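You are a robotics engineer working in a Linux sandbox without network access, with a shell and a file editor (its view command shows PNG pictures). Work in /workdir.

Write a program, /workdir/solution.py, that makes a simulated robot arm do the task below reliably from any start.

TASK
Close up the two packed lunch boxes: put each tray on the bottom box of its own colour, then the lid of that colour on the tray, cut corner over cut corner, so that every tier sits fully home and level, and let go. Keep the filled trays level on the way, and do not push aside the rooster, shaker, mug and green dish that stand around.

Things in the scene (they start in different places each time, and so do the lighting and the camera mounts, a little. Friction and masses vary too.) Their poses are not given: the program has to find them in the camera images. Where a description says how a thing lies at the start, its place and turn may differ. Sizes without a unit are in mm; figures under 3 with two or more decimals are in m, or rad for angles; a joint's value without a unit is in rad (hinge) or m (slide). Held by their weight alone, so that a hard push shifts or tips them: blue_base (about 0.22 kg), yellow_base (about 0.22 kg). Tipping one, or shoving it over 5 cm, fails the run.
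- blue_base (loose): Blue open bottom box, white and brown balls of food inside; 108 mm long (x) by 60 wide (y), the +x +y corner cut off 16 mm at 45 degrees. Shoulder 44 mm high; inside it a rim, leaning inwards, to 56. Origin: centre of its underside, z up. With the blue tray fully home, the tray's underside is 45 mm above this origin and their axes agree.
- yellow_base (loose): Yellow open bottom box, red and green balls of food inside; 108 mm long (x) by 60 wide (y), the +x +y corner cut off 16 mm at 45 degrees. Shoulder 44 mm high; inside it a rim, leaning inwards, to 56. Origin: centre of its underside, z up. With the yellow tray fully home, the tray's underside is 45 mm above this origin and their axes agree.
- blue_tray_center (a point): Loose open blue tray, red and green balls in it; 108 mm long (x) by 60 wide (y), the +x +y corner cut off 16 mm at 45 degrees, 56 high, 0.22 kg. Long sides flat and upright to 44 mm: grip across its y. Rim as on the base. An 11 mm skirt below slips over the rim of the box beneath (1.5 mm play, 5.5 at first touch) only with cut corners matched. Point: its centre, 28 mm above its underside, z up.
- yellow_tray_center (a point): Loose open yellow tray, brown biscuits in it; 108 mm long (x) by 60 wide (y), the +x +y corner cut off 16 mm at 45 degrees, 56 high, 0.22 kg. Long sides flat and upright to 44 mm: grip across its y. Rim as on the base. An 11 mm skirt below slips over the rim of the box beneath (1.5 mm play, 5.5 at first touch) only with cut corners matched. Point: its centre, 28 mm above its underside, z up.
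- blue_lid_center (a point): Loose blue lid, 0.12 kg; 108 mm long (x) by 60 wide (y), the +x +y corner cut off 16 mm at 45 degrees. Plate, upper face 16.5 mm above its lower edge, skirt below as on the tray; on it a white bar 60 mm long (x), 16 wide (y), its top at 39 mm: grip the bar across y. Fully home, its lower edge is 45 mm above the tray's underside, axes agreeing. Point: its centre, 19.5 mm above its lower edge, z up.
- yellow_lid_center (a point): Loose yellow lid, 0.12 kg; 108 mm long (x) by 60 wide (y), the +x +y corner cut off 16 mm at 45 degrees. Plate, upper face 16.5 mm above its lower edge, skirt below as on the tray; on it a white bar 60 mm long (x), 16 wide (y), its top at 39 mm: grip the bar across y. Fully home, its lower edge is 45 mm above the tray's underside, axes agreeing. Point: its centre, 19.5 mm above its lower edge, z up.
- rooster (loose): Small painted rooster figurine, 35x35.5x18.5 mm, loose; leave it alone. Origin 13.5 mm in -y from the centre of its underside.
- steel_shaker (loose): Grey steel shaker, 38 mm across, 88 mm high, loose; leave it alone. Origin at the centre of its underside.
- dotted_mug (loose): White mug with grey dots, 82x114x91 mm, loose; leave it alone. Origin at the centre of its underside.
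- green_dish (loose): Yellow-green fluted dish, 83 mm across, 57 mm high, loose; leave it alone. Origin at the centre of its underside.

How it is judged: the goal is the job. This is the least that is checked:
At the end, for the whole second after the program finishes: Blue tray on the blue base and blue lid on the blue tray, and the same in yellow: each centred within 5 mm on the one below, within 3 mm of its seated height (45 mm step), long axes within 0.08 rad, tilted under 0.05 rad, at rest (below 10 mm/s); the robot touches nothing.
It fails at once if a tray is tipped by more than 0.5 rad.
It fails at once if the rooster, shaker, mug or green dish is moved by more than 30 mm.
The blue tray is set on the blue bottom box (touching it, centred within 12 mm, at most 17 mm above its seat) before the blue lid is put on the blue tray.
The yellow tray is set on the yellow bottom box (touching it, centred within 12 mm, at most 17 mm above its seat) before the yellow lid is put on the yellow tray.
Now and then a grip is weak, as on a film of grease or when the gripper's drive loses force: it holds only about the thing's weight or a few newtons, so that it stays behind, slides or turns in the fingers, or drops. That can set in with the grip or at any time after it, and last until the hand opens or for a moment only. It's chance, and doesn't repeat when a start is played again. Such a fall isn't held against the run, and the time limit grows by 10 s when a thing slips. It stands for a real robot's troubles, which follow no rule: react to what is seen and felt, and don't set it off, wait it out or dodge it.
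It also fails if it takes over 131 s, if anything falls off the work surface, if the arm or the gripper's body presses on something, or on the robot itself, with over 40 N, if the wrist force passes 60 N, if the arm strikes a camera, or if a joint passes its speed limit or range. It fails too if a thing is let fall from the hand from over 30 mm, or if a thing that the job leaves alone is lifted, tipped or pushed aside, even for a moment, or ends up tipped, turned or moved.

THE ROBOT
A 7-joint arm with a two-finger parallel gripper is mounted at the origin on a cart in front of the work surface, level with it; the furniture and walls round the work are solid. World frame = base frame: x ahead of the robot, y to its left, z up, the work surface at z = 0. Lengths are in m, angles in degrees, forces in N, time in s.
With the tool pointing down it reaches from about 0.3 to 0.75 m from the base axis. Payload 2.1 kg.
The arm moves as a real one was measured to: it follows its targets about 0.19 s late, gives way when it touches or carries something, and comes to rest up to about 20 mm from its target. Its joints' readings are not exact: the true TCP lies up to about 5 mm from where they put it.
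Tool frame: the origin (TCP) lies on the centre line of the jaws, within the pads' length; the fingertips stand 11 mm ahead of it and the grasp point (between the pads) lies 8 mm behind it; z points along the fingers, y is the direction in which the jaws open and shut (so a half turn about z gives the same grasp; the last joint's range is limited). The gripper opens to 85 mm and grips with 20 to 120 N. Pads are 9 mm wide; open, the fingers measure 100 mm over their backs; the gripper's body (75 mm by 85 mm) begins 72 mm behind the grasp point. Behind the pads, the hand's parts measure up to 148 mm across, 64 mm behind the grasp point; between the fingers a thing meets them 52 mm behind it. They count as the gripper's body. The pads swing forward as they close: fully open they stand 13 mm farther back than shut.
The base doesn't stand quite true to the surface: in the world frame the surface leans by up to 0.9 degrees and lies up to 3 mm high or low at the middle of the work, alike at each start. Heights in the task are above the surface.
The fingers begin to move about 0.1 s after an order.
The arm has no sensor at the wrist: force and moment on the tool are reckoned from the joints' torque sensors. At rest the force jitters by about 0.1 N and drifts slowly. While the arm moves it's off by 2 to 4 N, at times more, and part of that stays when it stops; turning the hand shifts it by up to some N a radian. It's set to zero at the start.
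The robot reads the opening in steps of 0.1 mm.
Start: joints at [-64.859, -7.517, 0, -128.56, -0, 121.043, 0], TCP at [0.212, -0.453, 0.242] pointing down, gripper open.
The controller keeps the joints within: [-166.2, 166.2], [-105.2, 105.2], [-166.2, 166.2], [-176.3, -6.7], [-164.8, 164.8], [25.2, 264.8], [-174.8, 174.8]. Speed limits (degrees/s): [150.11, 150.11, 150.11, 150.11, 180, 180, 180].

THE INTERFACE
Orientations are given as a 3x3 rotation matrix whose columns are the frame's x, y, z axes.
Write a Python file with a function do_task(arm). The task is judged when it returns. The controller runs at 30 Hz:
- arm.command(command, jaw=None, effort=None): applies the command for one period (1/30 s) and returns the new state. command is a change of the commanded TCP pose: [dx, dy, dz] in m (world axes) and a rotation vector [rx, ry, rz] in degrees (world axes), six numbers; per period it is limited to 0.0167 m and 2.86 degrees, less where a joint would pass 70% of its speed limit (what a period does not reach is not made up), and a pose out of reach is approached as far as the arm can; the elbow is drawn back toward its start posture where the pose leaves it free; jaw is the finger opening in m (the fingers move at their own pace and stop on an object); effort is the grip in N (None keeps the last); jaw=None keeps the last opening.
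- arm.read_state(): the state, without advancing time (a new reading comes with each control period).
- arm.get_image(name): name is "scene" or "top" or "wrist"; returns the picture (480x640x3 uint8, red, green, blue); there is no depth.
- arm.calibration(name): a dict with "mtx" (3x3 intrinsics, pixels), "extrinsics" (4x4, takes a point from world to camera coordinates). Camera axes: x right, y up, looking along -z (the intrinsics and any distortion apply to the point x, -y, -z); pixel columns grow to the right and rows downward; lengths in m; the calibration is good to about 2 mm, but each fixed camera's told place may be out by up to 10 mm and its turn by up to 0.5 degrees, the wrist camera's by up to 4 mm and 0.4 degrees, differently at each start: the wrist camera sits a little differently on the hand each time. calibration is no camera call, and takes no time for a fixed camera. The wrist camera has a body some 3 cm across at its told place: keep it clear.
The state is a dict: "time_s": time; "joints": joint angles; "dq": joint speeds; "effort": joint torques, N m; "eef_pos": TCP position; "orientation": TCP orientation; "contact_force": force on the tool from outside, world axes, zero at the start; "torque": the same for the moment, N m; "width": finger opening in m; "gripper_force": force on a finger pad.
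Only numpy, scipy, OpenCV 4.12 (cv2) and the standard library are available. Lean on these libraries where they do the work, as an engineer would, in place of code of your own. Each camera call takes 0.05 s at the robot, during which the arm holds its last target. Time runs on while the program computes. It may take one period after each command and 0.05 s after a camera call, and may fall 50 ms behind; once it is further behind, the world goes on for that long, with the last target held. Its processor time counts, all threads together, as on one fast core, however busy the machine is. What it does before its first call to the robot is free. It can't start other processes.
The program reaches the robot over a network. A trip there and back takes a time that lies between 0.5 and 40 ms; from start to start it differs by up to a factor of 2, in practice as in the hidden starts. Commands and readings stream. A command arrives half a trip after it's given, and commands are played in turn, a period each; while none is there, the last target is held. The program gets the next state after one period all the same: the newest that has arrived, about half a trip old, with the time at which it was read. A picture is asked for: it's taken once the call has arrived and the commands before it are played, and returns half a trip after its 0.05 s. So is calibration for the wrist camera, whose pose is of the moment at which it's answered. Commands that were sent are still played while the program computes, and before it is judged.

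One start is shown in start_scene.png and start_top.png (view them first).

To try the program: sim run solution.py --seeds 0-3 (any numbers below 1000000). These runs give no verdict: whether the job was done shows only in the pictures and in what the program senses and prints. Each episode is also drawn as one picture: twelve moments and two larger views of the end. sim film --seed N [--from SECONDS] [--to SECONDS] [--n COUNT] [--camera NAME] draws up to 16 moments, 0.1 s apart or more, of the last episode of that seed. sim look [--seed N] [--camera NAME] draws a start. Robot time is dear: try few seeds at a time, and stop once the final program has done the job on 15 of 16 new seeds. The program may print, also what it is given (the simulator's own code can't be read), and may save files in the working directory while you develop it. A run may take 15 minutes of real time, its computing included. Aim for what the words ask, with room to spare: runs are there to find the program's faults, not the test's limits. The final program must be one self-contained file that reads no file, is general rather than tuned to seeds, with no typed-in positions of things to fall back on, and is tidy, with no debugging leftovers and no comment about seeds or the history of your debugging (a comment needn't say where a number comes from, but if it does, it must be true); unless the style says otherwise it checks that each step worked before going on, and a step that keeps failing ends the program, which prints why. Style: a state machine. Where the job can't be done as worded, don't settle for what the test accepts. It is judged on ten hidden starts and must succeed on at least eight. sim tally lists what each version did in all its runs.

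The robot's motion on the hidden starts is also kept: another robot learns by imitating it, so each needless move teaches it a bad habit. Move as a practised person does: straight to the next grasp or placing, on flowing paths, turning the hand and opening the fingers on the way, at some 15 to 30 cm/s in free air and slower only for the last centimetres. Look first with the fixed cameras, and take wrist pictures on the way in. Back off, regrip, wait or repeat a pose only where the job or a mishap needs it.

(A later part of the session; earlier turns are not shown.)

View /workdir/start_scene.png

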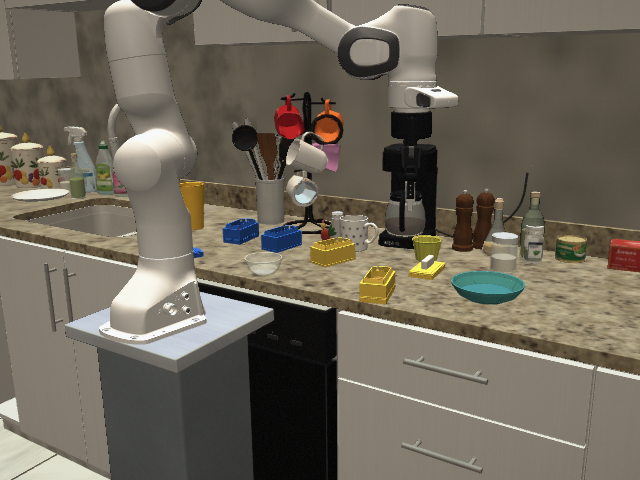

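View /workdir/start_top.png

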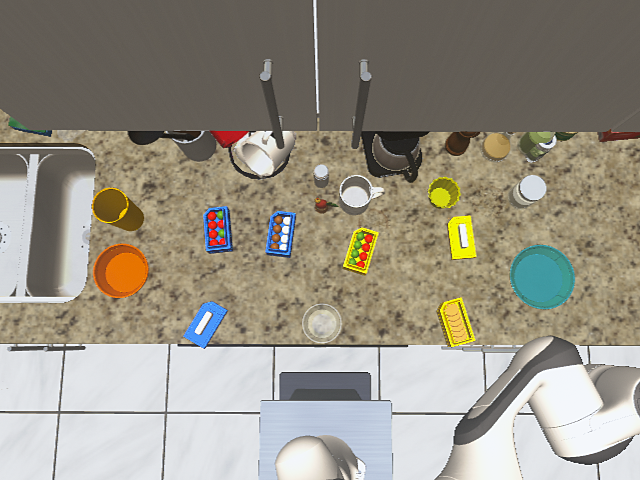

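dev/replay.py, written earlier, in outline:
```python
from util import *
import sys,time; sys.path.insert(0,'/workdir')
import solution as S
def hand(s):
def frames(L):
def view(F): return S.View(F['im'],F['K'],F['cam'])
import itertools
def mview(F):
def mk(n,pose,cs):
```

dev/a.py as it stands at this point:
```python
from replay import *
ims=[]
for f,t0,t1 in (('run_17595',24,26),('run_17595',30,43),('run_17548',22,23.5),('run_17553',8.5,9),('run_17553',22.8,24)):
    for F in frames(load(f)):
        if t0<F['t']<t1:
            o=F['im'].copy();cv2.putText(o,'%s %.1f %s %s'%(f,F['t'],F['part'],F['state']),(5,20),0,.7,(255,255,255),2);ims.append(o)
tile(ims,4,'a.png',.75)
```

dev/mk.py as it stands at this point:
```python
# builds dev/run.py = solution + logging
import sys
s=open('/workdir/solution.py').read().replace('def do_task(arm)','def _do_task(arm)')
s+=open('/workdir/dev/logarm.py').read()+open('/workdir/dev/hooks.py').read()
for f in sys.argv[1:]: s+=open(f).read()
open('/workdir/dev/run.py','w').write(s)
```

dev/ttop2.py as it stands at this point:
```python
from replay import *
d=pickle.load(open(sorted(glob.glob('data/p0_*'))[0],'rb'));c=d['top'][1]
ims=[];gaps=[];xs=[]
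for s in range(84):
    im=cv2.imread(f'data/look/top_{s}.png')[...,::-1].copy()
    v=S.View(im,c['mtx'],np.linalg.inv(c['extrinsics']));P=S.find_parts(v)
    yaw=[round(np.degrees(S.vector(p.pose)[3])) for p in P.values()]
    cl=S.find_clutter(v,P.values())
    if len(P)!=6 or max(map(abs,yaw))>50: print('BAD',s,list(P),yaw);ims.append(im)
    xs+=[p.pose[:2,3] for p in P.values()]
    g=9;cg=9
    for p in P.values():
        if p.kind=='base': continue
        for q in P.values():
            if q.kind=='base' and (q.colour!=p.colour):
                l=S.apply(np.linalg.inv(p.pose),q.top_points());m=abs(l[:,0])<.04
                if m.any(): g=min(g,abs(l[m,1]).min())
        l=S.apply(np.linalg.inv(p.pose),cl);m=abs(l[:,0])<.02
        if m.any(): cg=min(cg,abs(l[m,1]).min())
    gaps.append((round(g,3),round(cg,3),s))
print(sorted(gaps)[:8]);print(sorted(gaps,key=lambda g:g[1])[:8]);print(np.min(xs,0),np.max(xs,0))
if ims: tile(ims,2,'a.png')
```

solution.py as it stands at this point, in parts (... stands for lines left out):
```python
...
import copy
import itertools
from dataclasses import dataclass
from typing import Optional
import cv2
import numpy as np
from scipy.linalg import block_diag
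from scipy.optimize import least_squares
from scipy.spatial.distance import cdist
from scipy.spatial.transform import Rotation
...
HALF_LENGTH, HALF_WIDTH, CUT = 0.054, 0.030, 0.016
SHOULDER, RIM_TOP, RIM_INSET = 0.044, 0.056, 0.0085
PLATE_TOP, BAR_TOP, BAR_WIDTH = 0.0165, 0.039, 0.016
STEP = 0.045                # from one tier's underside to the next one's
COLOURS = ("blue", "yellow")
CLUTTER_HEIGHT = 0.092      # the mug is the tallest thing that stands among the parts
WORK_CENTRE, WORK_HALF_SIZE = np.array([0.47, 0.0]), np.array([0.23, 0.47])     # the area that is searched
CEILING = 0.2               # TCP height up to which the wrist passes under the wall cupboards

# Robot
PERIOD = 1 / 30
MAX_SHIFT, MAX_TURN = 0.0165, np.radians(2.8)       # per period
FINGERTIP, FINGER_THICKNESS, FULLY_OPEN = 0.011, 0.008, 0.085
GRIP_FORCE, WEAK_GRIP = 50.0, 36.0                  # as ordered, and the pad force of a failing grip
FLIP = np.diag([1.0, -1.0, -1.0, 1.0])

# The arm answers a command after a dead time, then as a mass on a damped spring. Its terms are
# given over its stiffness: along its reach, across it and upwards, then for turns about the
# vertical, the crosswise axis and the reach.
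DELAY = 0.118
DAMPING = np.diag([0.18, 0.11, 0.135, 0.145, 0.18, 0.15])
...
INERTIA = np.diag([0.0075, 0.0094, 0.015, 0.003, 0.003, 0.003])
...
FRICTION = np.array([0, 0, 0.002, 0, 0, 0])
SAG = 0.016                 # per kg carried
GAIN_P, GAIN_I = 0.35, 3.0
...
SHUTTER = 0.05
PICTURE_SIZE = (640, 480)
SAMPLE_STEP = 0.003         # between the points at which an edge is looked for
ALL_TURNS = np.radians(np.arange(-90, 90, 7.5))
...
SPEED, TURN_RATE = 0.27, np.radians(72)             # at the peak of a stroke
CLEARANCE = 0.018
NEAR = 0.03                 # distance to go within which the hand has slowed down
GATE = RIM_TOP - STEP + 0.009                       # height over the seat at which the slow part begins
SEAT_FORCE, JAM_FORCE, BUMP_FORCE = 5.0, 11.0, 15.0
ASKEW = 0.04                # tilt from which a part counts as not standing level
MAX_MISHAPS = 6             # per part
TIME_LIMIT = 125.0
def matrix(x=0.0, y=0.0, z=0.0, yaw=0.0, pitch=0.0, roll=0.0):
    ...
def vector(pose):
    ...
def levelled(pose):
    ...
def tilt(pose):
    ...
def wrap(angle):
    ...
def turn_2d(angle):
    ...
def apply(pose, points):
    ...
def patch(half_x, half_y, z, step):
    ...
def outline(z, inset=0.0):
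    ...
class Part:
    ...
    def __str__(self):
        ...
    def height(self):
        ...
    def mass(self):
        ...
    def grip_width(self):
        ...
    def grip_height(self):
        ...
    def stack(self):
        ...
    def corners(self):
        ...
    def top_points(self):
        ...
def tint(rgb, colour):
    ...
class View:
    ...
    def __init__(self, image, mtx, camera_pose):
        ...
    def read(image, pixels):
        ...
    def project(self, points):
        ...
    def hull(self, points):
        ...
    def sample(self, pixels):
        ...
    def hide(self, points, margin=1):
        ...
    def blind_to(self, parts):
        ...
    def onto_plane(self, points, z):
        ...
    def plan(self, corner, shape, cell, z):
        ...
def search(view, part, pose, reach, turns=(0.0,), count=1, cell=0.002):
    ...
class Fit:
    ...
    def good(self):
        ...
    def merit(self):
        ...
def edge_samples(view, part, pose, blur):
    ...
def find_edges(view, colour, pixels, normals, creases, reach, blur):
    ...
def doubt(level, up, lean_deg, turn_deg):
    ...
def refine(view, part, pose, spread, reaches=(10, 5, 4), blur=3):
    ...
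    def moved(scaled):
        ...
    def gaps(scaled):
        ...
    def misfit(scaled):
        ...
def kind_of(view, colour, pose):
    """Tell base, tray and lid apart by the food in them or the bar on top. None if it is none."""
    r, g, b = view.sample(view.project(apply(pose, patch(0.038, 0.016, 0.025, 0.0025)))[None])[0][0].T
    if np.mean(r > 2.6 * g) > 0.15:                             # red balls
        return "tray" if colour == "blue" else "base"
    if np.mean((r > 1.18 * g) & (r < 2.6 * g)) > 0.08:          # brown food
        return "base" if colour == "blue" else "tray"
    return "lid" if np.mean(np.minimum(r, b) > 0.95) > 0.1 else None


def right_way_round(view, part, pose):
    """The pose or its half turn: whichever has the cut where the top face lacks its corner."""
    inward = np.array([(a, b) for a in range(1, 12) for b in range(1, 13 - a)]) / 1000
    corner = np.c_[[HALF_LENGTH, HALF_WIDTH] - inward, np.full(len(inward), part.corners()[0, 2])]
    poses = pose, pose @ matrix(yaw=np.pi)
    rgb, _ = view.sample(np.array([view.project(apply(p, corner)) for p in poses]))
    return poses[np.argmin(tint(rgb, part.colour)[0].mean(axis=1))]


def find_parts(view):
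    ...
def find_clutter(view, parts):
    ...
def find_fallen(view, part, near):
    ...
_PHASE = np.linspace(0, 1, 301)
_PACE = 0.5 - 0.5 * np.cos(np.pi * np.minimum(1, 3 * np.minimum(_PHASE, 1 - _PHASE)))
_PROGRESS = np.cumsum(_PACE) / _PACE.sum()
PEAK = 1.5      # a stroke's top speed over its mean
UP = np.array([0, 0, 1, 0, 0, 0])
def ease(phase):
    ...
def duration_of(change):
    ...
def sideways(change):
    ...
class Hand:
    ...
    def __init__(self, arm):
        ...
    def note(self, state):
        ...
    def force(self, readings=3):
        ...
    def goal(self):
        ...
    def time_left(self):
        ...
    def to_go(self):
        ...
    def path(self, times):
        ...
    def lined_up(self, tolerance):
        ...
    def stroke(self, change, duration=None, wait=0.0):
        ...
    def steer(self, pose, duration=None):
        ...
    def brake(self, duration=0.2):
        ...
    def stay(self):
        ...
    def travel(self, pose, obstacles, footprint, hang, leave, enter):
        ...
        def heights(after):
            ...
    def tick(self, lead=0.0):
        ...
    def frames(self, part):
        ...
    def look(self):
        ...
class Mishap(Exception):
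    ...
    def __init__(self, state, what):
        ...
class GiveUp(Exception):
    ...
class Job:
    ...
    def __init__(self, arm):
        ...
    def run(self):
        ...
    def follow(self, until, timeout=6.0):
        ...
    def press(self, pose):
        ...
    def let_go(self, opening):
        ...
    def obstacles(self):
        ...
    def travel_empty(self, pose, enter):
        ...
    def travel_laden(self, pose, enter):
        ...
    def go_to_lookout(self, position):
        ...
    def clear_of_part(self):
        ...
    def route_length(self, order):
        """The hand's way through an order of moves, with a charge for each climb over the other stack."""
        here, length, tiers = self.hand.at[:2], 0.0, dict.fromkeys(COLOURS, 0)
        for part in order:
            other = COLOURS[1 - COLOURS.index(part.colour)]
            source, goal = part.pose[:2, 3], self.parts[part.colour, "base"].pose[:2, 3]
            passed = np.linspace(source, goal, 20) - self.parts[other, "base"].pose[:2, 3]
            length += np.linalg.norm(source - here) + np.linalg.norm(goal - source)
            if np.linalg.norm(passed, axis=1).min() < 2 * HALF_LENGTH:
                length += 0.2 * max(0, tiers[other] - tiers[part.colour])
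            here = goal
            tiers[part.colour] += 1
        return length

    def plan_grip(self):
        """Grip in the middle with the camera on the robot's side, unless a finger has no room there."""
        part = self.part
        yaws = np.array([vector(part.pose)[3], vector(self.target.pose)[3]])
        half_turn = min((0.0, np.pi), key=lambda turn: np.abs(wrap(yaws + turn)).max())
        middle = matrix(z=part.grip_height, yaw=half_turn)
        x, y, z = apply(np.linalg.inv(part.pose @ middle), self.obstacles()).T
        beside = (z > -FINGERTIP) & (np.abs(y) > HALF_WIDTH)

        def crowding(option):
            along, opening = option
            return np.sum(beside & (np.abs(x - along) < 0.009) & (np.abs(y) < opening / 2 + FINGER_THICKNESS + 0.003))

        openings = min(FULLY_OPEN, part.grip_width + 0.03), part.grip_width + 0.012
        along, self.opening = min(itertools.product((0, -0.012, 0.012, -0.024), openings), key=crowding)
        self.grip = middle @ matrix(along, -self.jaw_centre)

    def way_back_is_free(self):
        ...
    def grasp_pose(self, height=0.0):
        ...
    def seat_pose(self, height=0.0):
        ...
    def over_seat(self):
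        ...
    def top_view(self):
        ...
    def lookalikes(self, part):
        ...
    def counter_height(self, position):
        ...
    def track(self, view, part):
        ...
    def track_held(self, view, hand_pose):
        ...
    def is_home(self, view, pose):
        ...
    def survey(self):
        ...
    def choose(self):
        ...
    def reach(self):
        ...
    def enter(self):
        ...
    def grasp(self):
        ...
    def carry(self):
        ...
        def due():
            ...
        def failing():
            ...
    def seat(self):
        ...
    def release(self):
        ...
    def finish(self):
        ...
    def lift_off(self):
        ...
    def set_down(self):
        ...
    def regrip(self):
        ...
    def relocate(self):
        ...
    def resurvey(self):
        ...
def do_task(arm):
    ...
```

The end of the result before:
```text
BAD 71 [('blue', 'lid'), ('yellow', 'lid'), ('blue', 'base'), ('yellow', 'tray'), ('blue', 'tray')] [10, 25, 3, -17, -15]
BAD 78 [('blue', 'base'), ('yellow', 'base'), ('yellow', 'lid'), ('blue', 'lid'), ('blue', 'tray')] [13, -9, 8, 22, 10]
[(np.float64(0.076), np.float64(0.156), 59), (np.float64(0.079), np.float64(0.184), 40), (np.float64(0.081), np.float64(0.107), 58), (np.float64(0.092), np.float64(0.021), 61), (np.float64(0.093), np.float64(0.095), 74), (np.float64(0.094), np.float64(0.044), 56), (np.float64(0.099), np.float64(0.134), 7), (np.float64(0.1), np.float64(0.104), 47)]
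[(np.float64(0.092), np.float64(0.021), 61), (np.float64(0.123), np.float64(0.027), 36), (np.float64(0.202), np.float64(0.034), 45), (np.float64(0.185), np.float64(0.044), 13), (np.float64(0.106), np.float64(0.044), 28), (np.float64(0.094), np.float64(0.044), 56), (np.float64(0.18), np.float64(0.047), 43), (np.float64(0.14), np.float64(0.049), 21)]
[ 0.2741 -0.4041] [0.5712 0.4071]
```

```bash
cd /workdir; cat > dev/a.py <<'E'
from replay import *
d=pickle.load(open(sorted(glob.glob('data/p0_*'))[0],'rb'));c=d['top'][1]
ims=[]
for s in (71,78,61,59,36,40):
    im=cv2.imread(f'data/look/top_{s}.png')[...,::-1].copy()
    v=S.View(im,c['mtx'],np.linalg.inv(c['extrinsics']));ims.append(im[130:370,140:520])
    if s not in (71,78): continue
    print(1/v.balance)
    ims.append((np.dstack([S.tint(im*v.balance,'yellow')[1]]*3)*255).astype(np.uint8)[130:370,140:520])
    probe=S.Part('yellow','tray',S.matrix(*S.WORK_CENTRE))
    for pose in S.search(v,probe,probe.pose,S.WORK_HALF_SIZE,S.ALL_TURNS,5,.0025):
        k=S.kind_of(v,'yellow',pose);f=S.refine(v,S.Part('yellow',k or 'tray',pose),pose,S.doubt(.02,.03,.1,15),(4,3),2)
        r,g,b=v.sample(v.project(S.apply(pose,S.patch(0.038, 0.016, 0.025, 0.0025)))[None])[0][0].T
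        print(s,pose[:2,3],k,f.support,f.length,np.percentile(r/g,[10,30,50,70,80,90]))
tile(ims,2,'a.png',2.2)
E
python3 dev/a.py
```

View /workdir/pics/a.png

```text
[149.8522 138.3251 101.6588]
71 [ 0.4875 -0.1375] tray 0.9509803921568627 0.291 [0.7158 0.8203 1.0029 2.0291 2.4    2.5584]
71 [ 0.485 -0.25 ] tray 1.0 0.306 [1.2023 1.2508 1.2715 1.279  1.2824 1.2874]
71 [ 0.3875 -0.3325] lid 1.0 0.303 [0.9151 0.9476 0.9478 0.9567 0.9708 0.9887]
71 [ 0.5375 -0.15  ] tray 0.4731182795698925 0.132 [0.793  0.9923 1.0043 1.0477 1.1143 2.1874]
71 [ 0.6275 -0.3175] lid 0.47560975609756095 0.117 [0.8962 0.897  0.9051 0.9941 1.0048 1.0187]
[159.7359 141.551  106.7077]
78 [0.4675 0.125 ] base 1.0 0.309 [ 0.4507  0.5063  0.8862  2.5457  8.6292 65.6199]
78 [ 0.2975 -0.28  ] lid 1.0 0.309 [0.882  0.8826 0.8862 0.8862 0.8862 0.8862]
78 [ 0.4475 -0.315 ] None 1.0 0.309 [1.011  1.0786 1.0876 1.1022 1.1261 1.1611]
78 [0.5125 0.12  ] base 0.47191011235955055 0.126 [0.4684 0.8936 0.9891 1.0128 1.0891 7.4217]
78 [0.4225 0.1325] lid 0.44565217391304346 0.123 [0.4758 0.9153 0.9894 1.0054 1.0943 7.2237]
/workdir/dev/a.py:14: RuntimeWarning: divide by zero encountered in divide
  print(s,pose[:2,3],k,f.support,f.length,np.percentile(r/g,[10,30,50,70,80,90]))
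```

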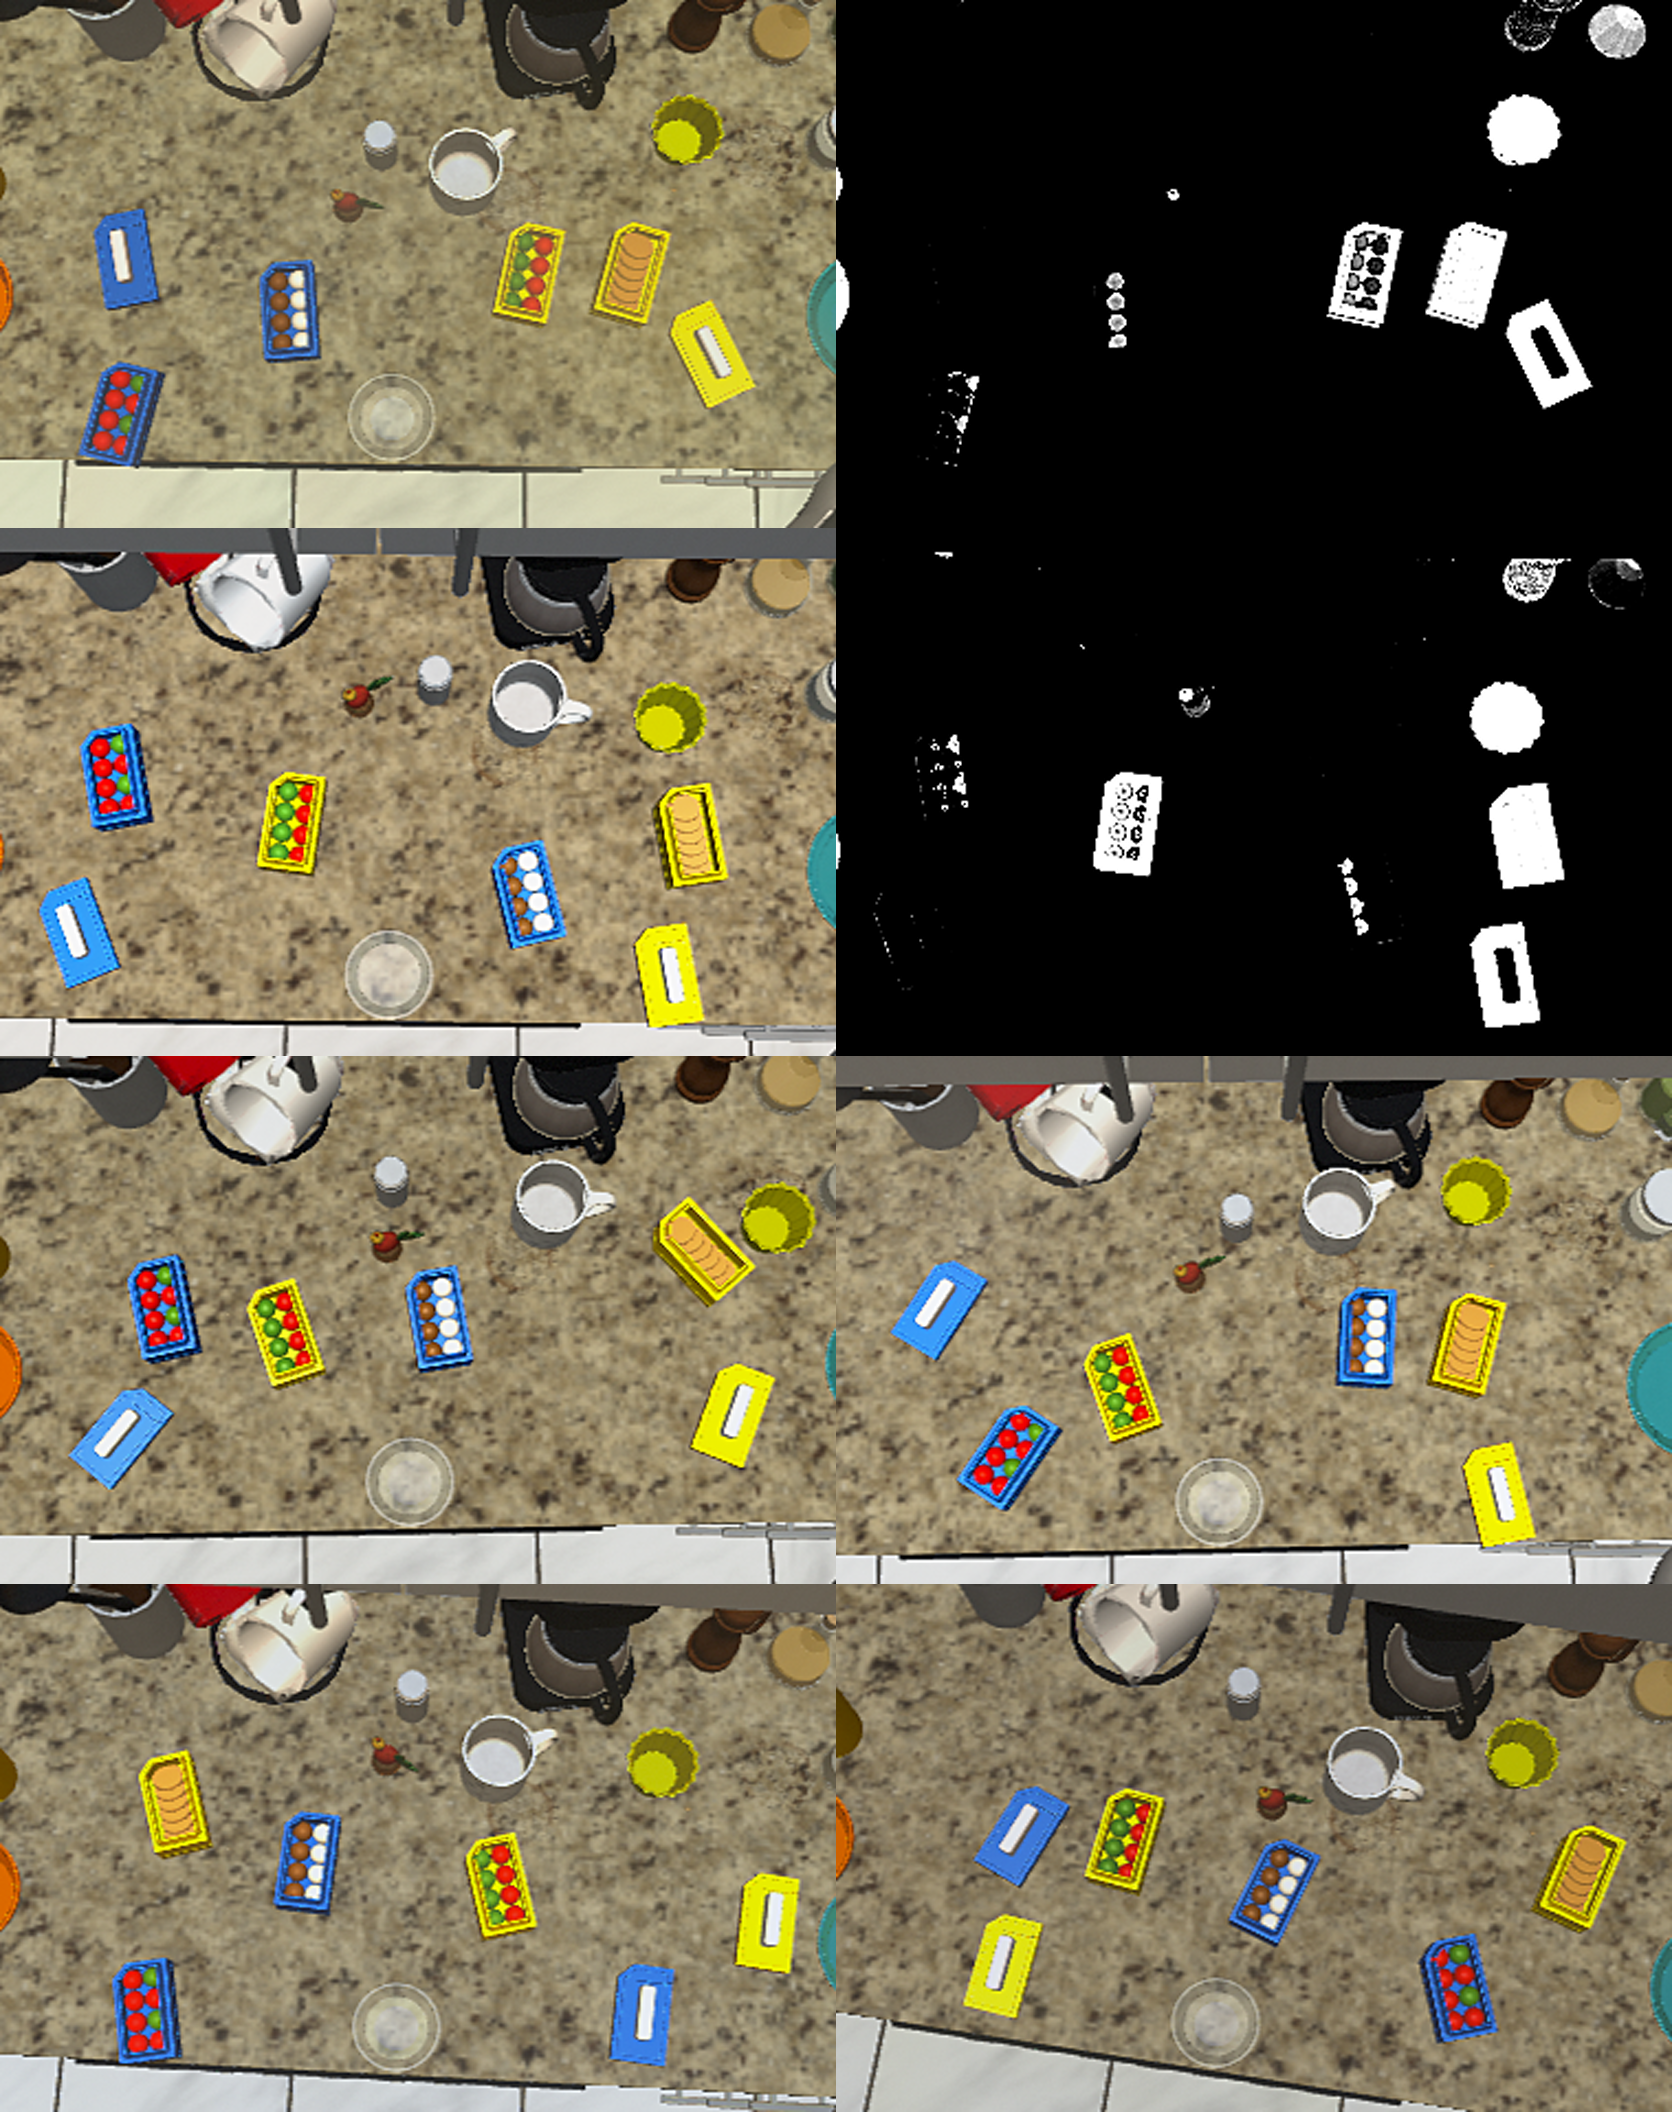

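```bash
cd /workdir; cat > dev/a.py <<'E'
from replay import *
import collections
d=pickle.load(open(sorted(glob.glob('data/p0_*'))[0],'rb'));c=d['top'][1]
acc=collections.defaultdict(list)
def feat(v,pose,kind):
    r,g,b=v.sample(v.project(S.apply(pose,S.patch(0.038, 0.016, 0.025, 0.0025)))[None])[0][0].T+.02
    R,G,B=v.sample(v.project(S.apply(pose,S.patch(0.05, 0.027, 0.03, 0.003)))[None])[0][0].T+.02
    return np.percentile(r/g,85),np.mean(np.minimum(r,b)>.95),np.mean(r>1.3*b),np.median(r/g)/np.percentile(R/G,15)
ko=S.kind_of
for s in range(84):
    im=cv2.imread(f'data/look/top_{s}.png')[...,::-1].copy()
    v=S.View(im,c['mtx'],np.linalg.inv(c['extrinsics']))
    for col in S.COLOURS:
        probe=S.Part(col,'tray',S.matrix(*S.WORK_CENTRE))
        for i,pose in enumerate(S.search(v,probe,probe.pose,S.WORK_HALF_SIZE,S.ALL_TURNS,3,.0025)):
            k=ko(v,col,pose) or 'tray'
            if (s,col,i)==(71,'yellow',0): k='base'
            acc['top',col,k].append(feat(v,pose,k))
for f in sorted(glob.glob('data/run_1[567]*'))[3:]:
    for F in frames(pickle.load(open(f,'rb'))):
        if not F['fits'] or F['state'] not in('reach','carry'): continue
        n,_,pose,sup,ln,*_=F['fits'][-1]
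        if sup>.9 and ln>.25: acc[('wrist',*n.split())].append(feat(view(F),pose,n))
for k in sorted(acc): a=np.array(acc[k]);print(k,len(a),a.min(0),a.max(0))
E
python3 dev/a.py
```

```text
('top', 'blue', 'base') 84 [1.3563 0.2903 0.2189 1.6712] [1.6693 0.4608 0.3756 4.9774]
('top', 'blue', 'lid') 84 [0.8641 0.2995 0.     1.0475] [0.9733 0.4194 0.0092 2.618 ]
('top', 'blue', 'tray') 84 [3.7398 0.     0.5161 1.9354] [73.4213  0.0622  0.7074 21.9619]
('top', 'yellow', 'base') 84 [2.4376 0.     0.7903 1.1834] [61.3627  0.0023  1.      1.9426]
('top', 'yellow', 'lid') 84 [0.8875 0.3088 0.553  1.    ] [1.1083 0.4101 0.659  1.187 ]
('top', 'yellow', 'tray') 84 [1.1393 0.     1.     1.0406] [1.4001 0.606  1.     1.4445]
('wrist', 'blue', 'base') 6 [1.1581 0.0876 0.1244 1.6587] [1.555  0.4954 0.4954 2.5883]
('wrist', 'blue', 'lid') 25 [0.8549 0.3111 0.     1.047 ] [1.0144 0.4631 0.     2.2488]
('wrist', 'blue', 'tray') 42 [3.7057 0.     0.3249 1.3072] [ 4.9968  0.0507  0.7442 10.3313]
('wrist', 'yellow', 'base') 9 [1.0968 0.0161 0.5438 1.4898] [4.7441 0.1475 0.9378 1.7841]
('wrist', 'yellow', 'lid') 26 [0.8949 0.371  0.4332 1.    ] [1.1025 0.9977 0.6452 1.1419]
('wrist', 'yellow', 'tray') 47 [1.2009 0.     0.6774 1.0723] [1.3958 0.6751 1.     1.4287]
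```

```bash
cd /workdir; python3 - <<'E'
s=open('dev/a.py').read()
a=s.index("    R,G,B=");b=s.index("ko=S.kind_of")
s=s[:a]+'''    R,G,B=v.sample(v.project(S.apply(pose,S.outline(0.044,0.002)[[0,1,2,3,4]]*1.0))[None])[0][0].T+.02
    R,G,B=v.sample(v.project(S.apply(pose,S.patch(0.052, 0.028, 0.04, 0.002)))[None])[0][0].T+.02
    return np.percentile(r/g,85),np.mean((b>.9*r)&(r>.9)),np.mean(r>1.3*b),np.percentile(r/g,85)/np.percentile(R/G,10)
'''+s[b:]
open('dev/a.py','w').write(s)
E
python3 dev/a.py
```

```text
('top', 'blue', 'base') 84 [1.3563 0.3018 0.2189 2.4324] [1.6693 0.4677 0.3756 8.8563]
('top', 'blue', 'lid') 84 [0.8641 0.3088 0.     1.5408] [0.9733 0.424  0.0092 5.037 ]
('top', 'blue', 'tray') 84 [3.7398 0.     0.5161 6.2576] [ 73.4213   0.0599   0.7074 366.6158]
('top', 'yellow', 'base') 84 [2.4376 0.     0.7903 3.2211] [ 61.3627   0.       1.     111.1263]
('top', 'yellow', 'lid') 84 [0.8875 0.2926 0.553  1.004 ] [1.1083 0.3779 0.659  1.2118]
('top', 'yellow', 'tray') 84 [1.1393 0.     1.     1.1614] [1.4001 0.     1.     1.5269]
('wrist', 'blue', 'base') 6 [1.1581 0.0876 0.1244 2.5387] [1.555  0.5023 0.4954 3.5432]
('wrist', 'blue', 'lid') 25 [0.8549 0.3318 0.     1.6765] [1.0144 0.5046 0.     2.3952]
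('wrist', 'blue', 'tray') 42 [3.7057 0.     0.3249 6.1713] [ 4.9968  0.0645  0.7442 11.7091]
('wrist', 'yellow', 'base') 9 [1.0968 0.     0.5438 1.8794] [4.7441 0.0253 0.9378 8.2975]
('wrist', 'yellow', 'lid') 26 [0.8949 0.3318 0.4332 1.0044] [1.1025 0.5    0.6452 1.1903]
('wrist', 'yellow', 'tray') 47 [1.2009 0.     0.6774 1.1492] [1.3958 0.     1.     1.4987]
```

```bash
cd /workdir; python3 - <<'E'
s=open('solution.py').read()
a=s.index("    r, g, b = view.sample(view.project(apply(pose, patch(0.038");b=s.index("def right_way_round")
s=s[:a]+'''    inside, top = (view.sample(view.project(apply(pose, points))[None])[0][0] + 0.02
                   for points in (patch(0.038, 0.016, 0.025, 0.0025), patch(0.052, 0.028, 0.04, 0.002)))
    r, g, b = inside.T
    reddest = np.percentile(r / g, 85)
    has_white = np.mean((r > 0.9) & (b > 0.9 * r)) > 0.15
    if colour == "blue":        # red balls, or brown ones, or just the bar
        return "tray" if reddest > 2.4 else "base" if np.mean(r > 1.3 * b) > 0.06 else "lid" if has_white else None
    contrast = reddest / np.percentile(top[:, 0] / top[:, 1], 10)      # red on green, or brown on yellow
    return "lid" if has_white else "base" if contrast > 1.75 else "tray" if contrast > 1.07 else None


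'''+s[b:]
s=s.replace('''        beside = (z > -FINGERTIP) & (np.abs(y) > HALF_WIDTH)

        def crowding(option):
            along, opening = option
            return np.sum(beside & (np.abs(x - along) < 0.009) & (np.abs(y) < opening / 2 + FINGER_THICKNESS + 0.003))
''','''        beside = (z > -FINGERTIP) & (np.abs(y) > HALF_WIDTH)
        thickness, breadth = np.where(z[:, None] < KNUCKLE_HEIGHT, FINGER, KNUCKLE).T + 0.004

        def crowding(option):
            along, opening = option
            return np.sum(beside & (np.abs(x - along) < breadth) & (np.abs(y) < opening / 2 + thickness))
''')
s=s.replace("FINGERTIP, FINGER_THICKNESS, FULLY_OPEN = 0.011, 0.008, 0.085\n","""FINGERTIP, FULLY_OPEN = 0.011, 0.085
FINGER, KNUCKLE = (0.008, 0.005), (0.032, 0.018)    # how far each reaches out from its pad, and along x
KNUCKLE_HEIGHT = 0.05                               # over the TCP
""")
s=s.replace("if np.linalg.norm(passed, axis=1).min() < 2 * HALF_LENGTH:","if np.linalg.norm(passed, axis=1).min() < 0.125:")
s=s.replace("Grip in the middle with the camera on the robot's side, unless a finger has no room there.","Grip in the middle with the camera on the robot's side, unless the fingers have no room there.")
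open('solution.py','w').write(s)
E
python3 dev/ttop2.py; cat > dev/a.py <<'E'
from replay import *
import types
d=pickle.load(open(sorted(glob.glob('data/p0_*'))[0],'rb'));c=d['top'][1]
class A:
    def read_state(s): return d['s']
    def calibration(s,n): return d[n][1]
    def get_image(s,n): return s.im
    def command(s,*a,**k): return d['s']
for s in range(84):
    a=A();a.im=cv2.imread(f'data/look/top_{s}.png')[...,::-1].copy()
    J=S.Job(a);J.survey()
    while J.queue:
        J.choose();J.plan_grip()
        if abs(J.grip[0,3])>0 or J.opening not in (.085,.046): print(s,J.part,J.grip[0,3],J.opening)
        J.part.pose=J.target.pose@S.matrix(z=.045);J.part.below=J.target
E
python3 dev/a.py; python3 dev/mk.py; sim run dev/run.py --seeds 61
```

```text
[(np.float64(0.076), np.float64(0.156), 59), (np.float64(0.079), np.float64(0.184), 40), (np.float64(0.081), np.float64(0.107), 58), (np.float64(0.092), np.float64(0.021), 61), (np.float64(0.093), np.float64(0.095), 74), (np.float64(0.094), np.float64(0.044), 56), (np.float64(0.099), np.float64(0.134), 7), (np.float64(0.1), np.float64(0.104), 47)]
[(np.float64(0.092), np.float64(0.021), 61), (np.float64(0.123), np.float64(0.027), 36), (np.float64(0.202), np.float64(0.034), 45), (np.float64(0.185), np.float64(0.044), 13), (np.float64(0.106), np.float64(0.044), 28), (np.float64(0.094), np.float64(0.044), 56), (np.float64(0.18), np.float64(0.047), 43), (np.float64(0.14), np.float64(0.049), 21)]
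[ 0.2741 -0.4041] [0.5712 0.4071]
6 yellow tray 0.012 0.085
13 blue lid 0.012 0.028
21 yellow tray -0.024 0.072
23 blue lid 0.0 0.028
26 yellow tray 0.0 0.072
26 blue tray 0.0 0.072
28 blue tray -0.024 0.072
34 blue tray -0.024 0.072
36 yellow lid 0.012 0.028
42 blue tray -0.012 0.072
43 yellow lid -0.024 0.046
45 yellow lid 0.012 0.046
52 yellow lid 0.0 0.028
56 yellow lid 0.012 0.028
61 yellow tray 0.012 0.072
65 blue tray -0.024 0.085
76 blue tray 0.012 0.085
83 yellow tray -0.012 0.085
seed 61: ran (33.26 s, 0.17 s of it while the program computed)
  peaks (forces smoothed over 0.04 s; joint_speed as a share of its limit): {'wrist_N': 11.87, 'joint_speed': 0.6}
  printed:
    7.9 yellow tray rel [0.4 0.1 45.1 | -0.72 -0.02 -0.71] over -0.5 dF [-1.8  0.4  6.9] held [-11.9 -1.9 -23.2 | -0.51 0.51 -0.05]
    14.4 blue tray rel [0.2 0.1 44.8 | -0.30 0.14 0.19] over -0.3 dF [-1.5 -0.8  5.1] held [0.2 -2.5 -23.0 | -0.10 -0.03 -0.06]
    22.1 yellow lid rel [0.7 -0.1 43.8 | 0.01 0.68 -0.70] over -1.4 dF [0.2 0.5 5.7] held [-0.3 -2.5 -31.4 | 0.13 -0.98 -0.01]
    25.1 s: the blue lid is gripped too weakly
    31.1 blue lid rel [-0.5 0.3 42.6 | 0.07 -0.27 -0.54] over -2.5 dF [-0.4 -0.3  5.6] held [-2.6 -2.5 -32.4 | -0.00 -2.12 0.00]
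    Both lunch boxes are closed after 31.9 s.
    LOG /workdir/data/run_18210_3528.pkl
seed 61 drawn, picture: /workdir/pics/film_26_61.png
1 run
```

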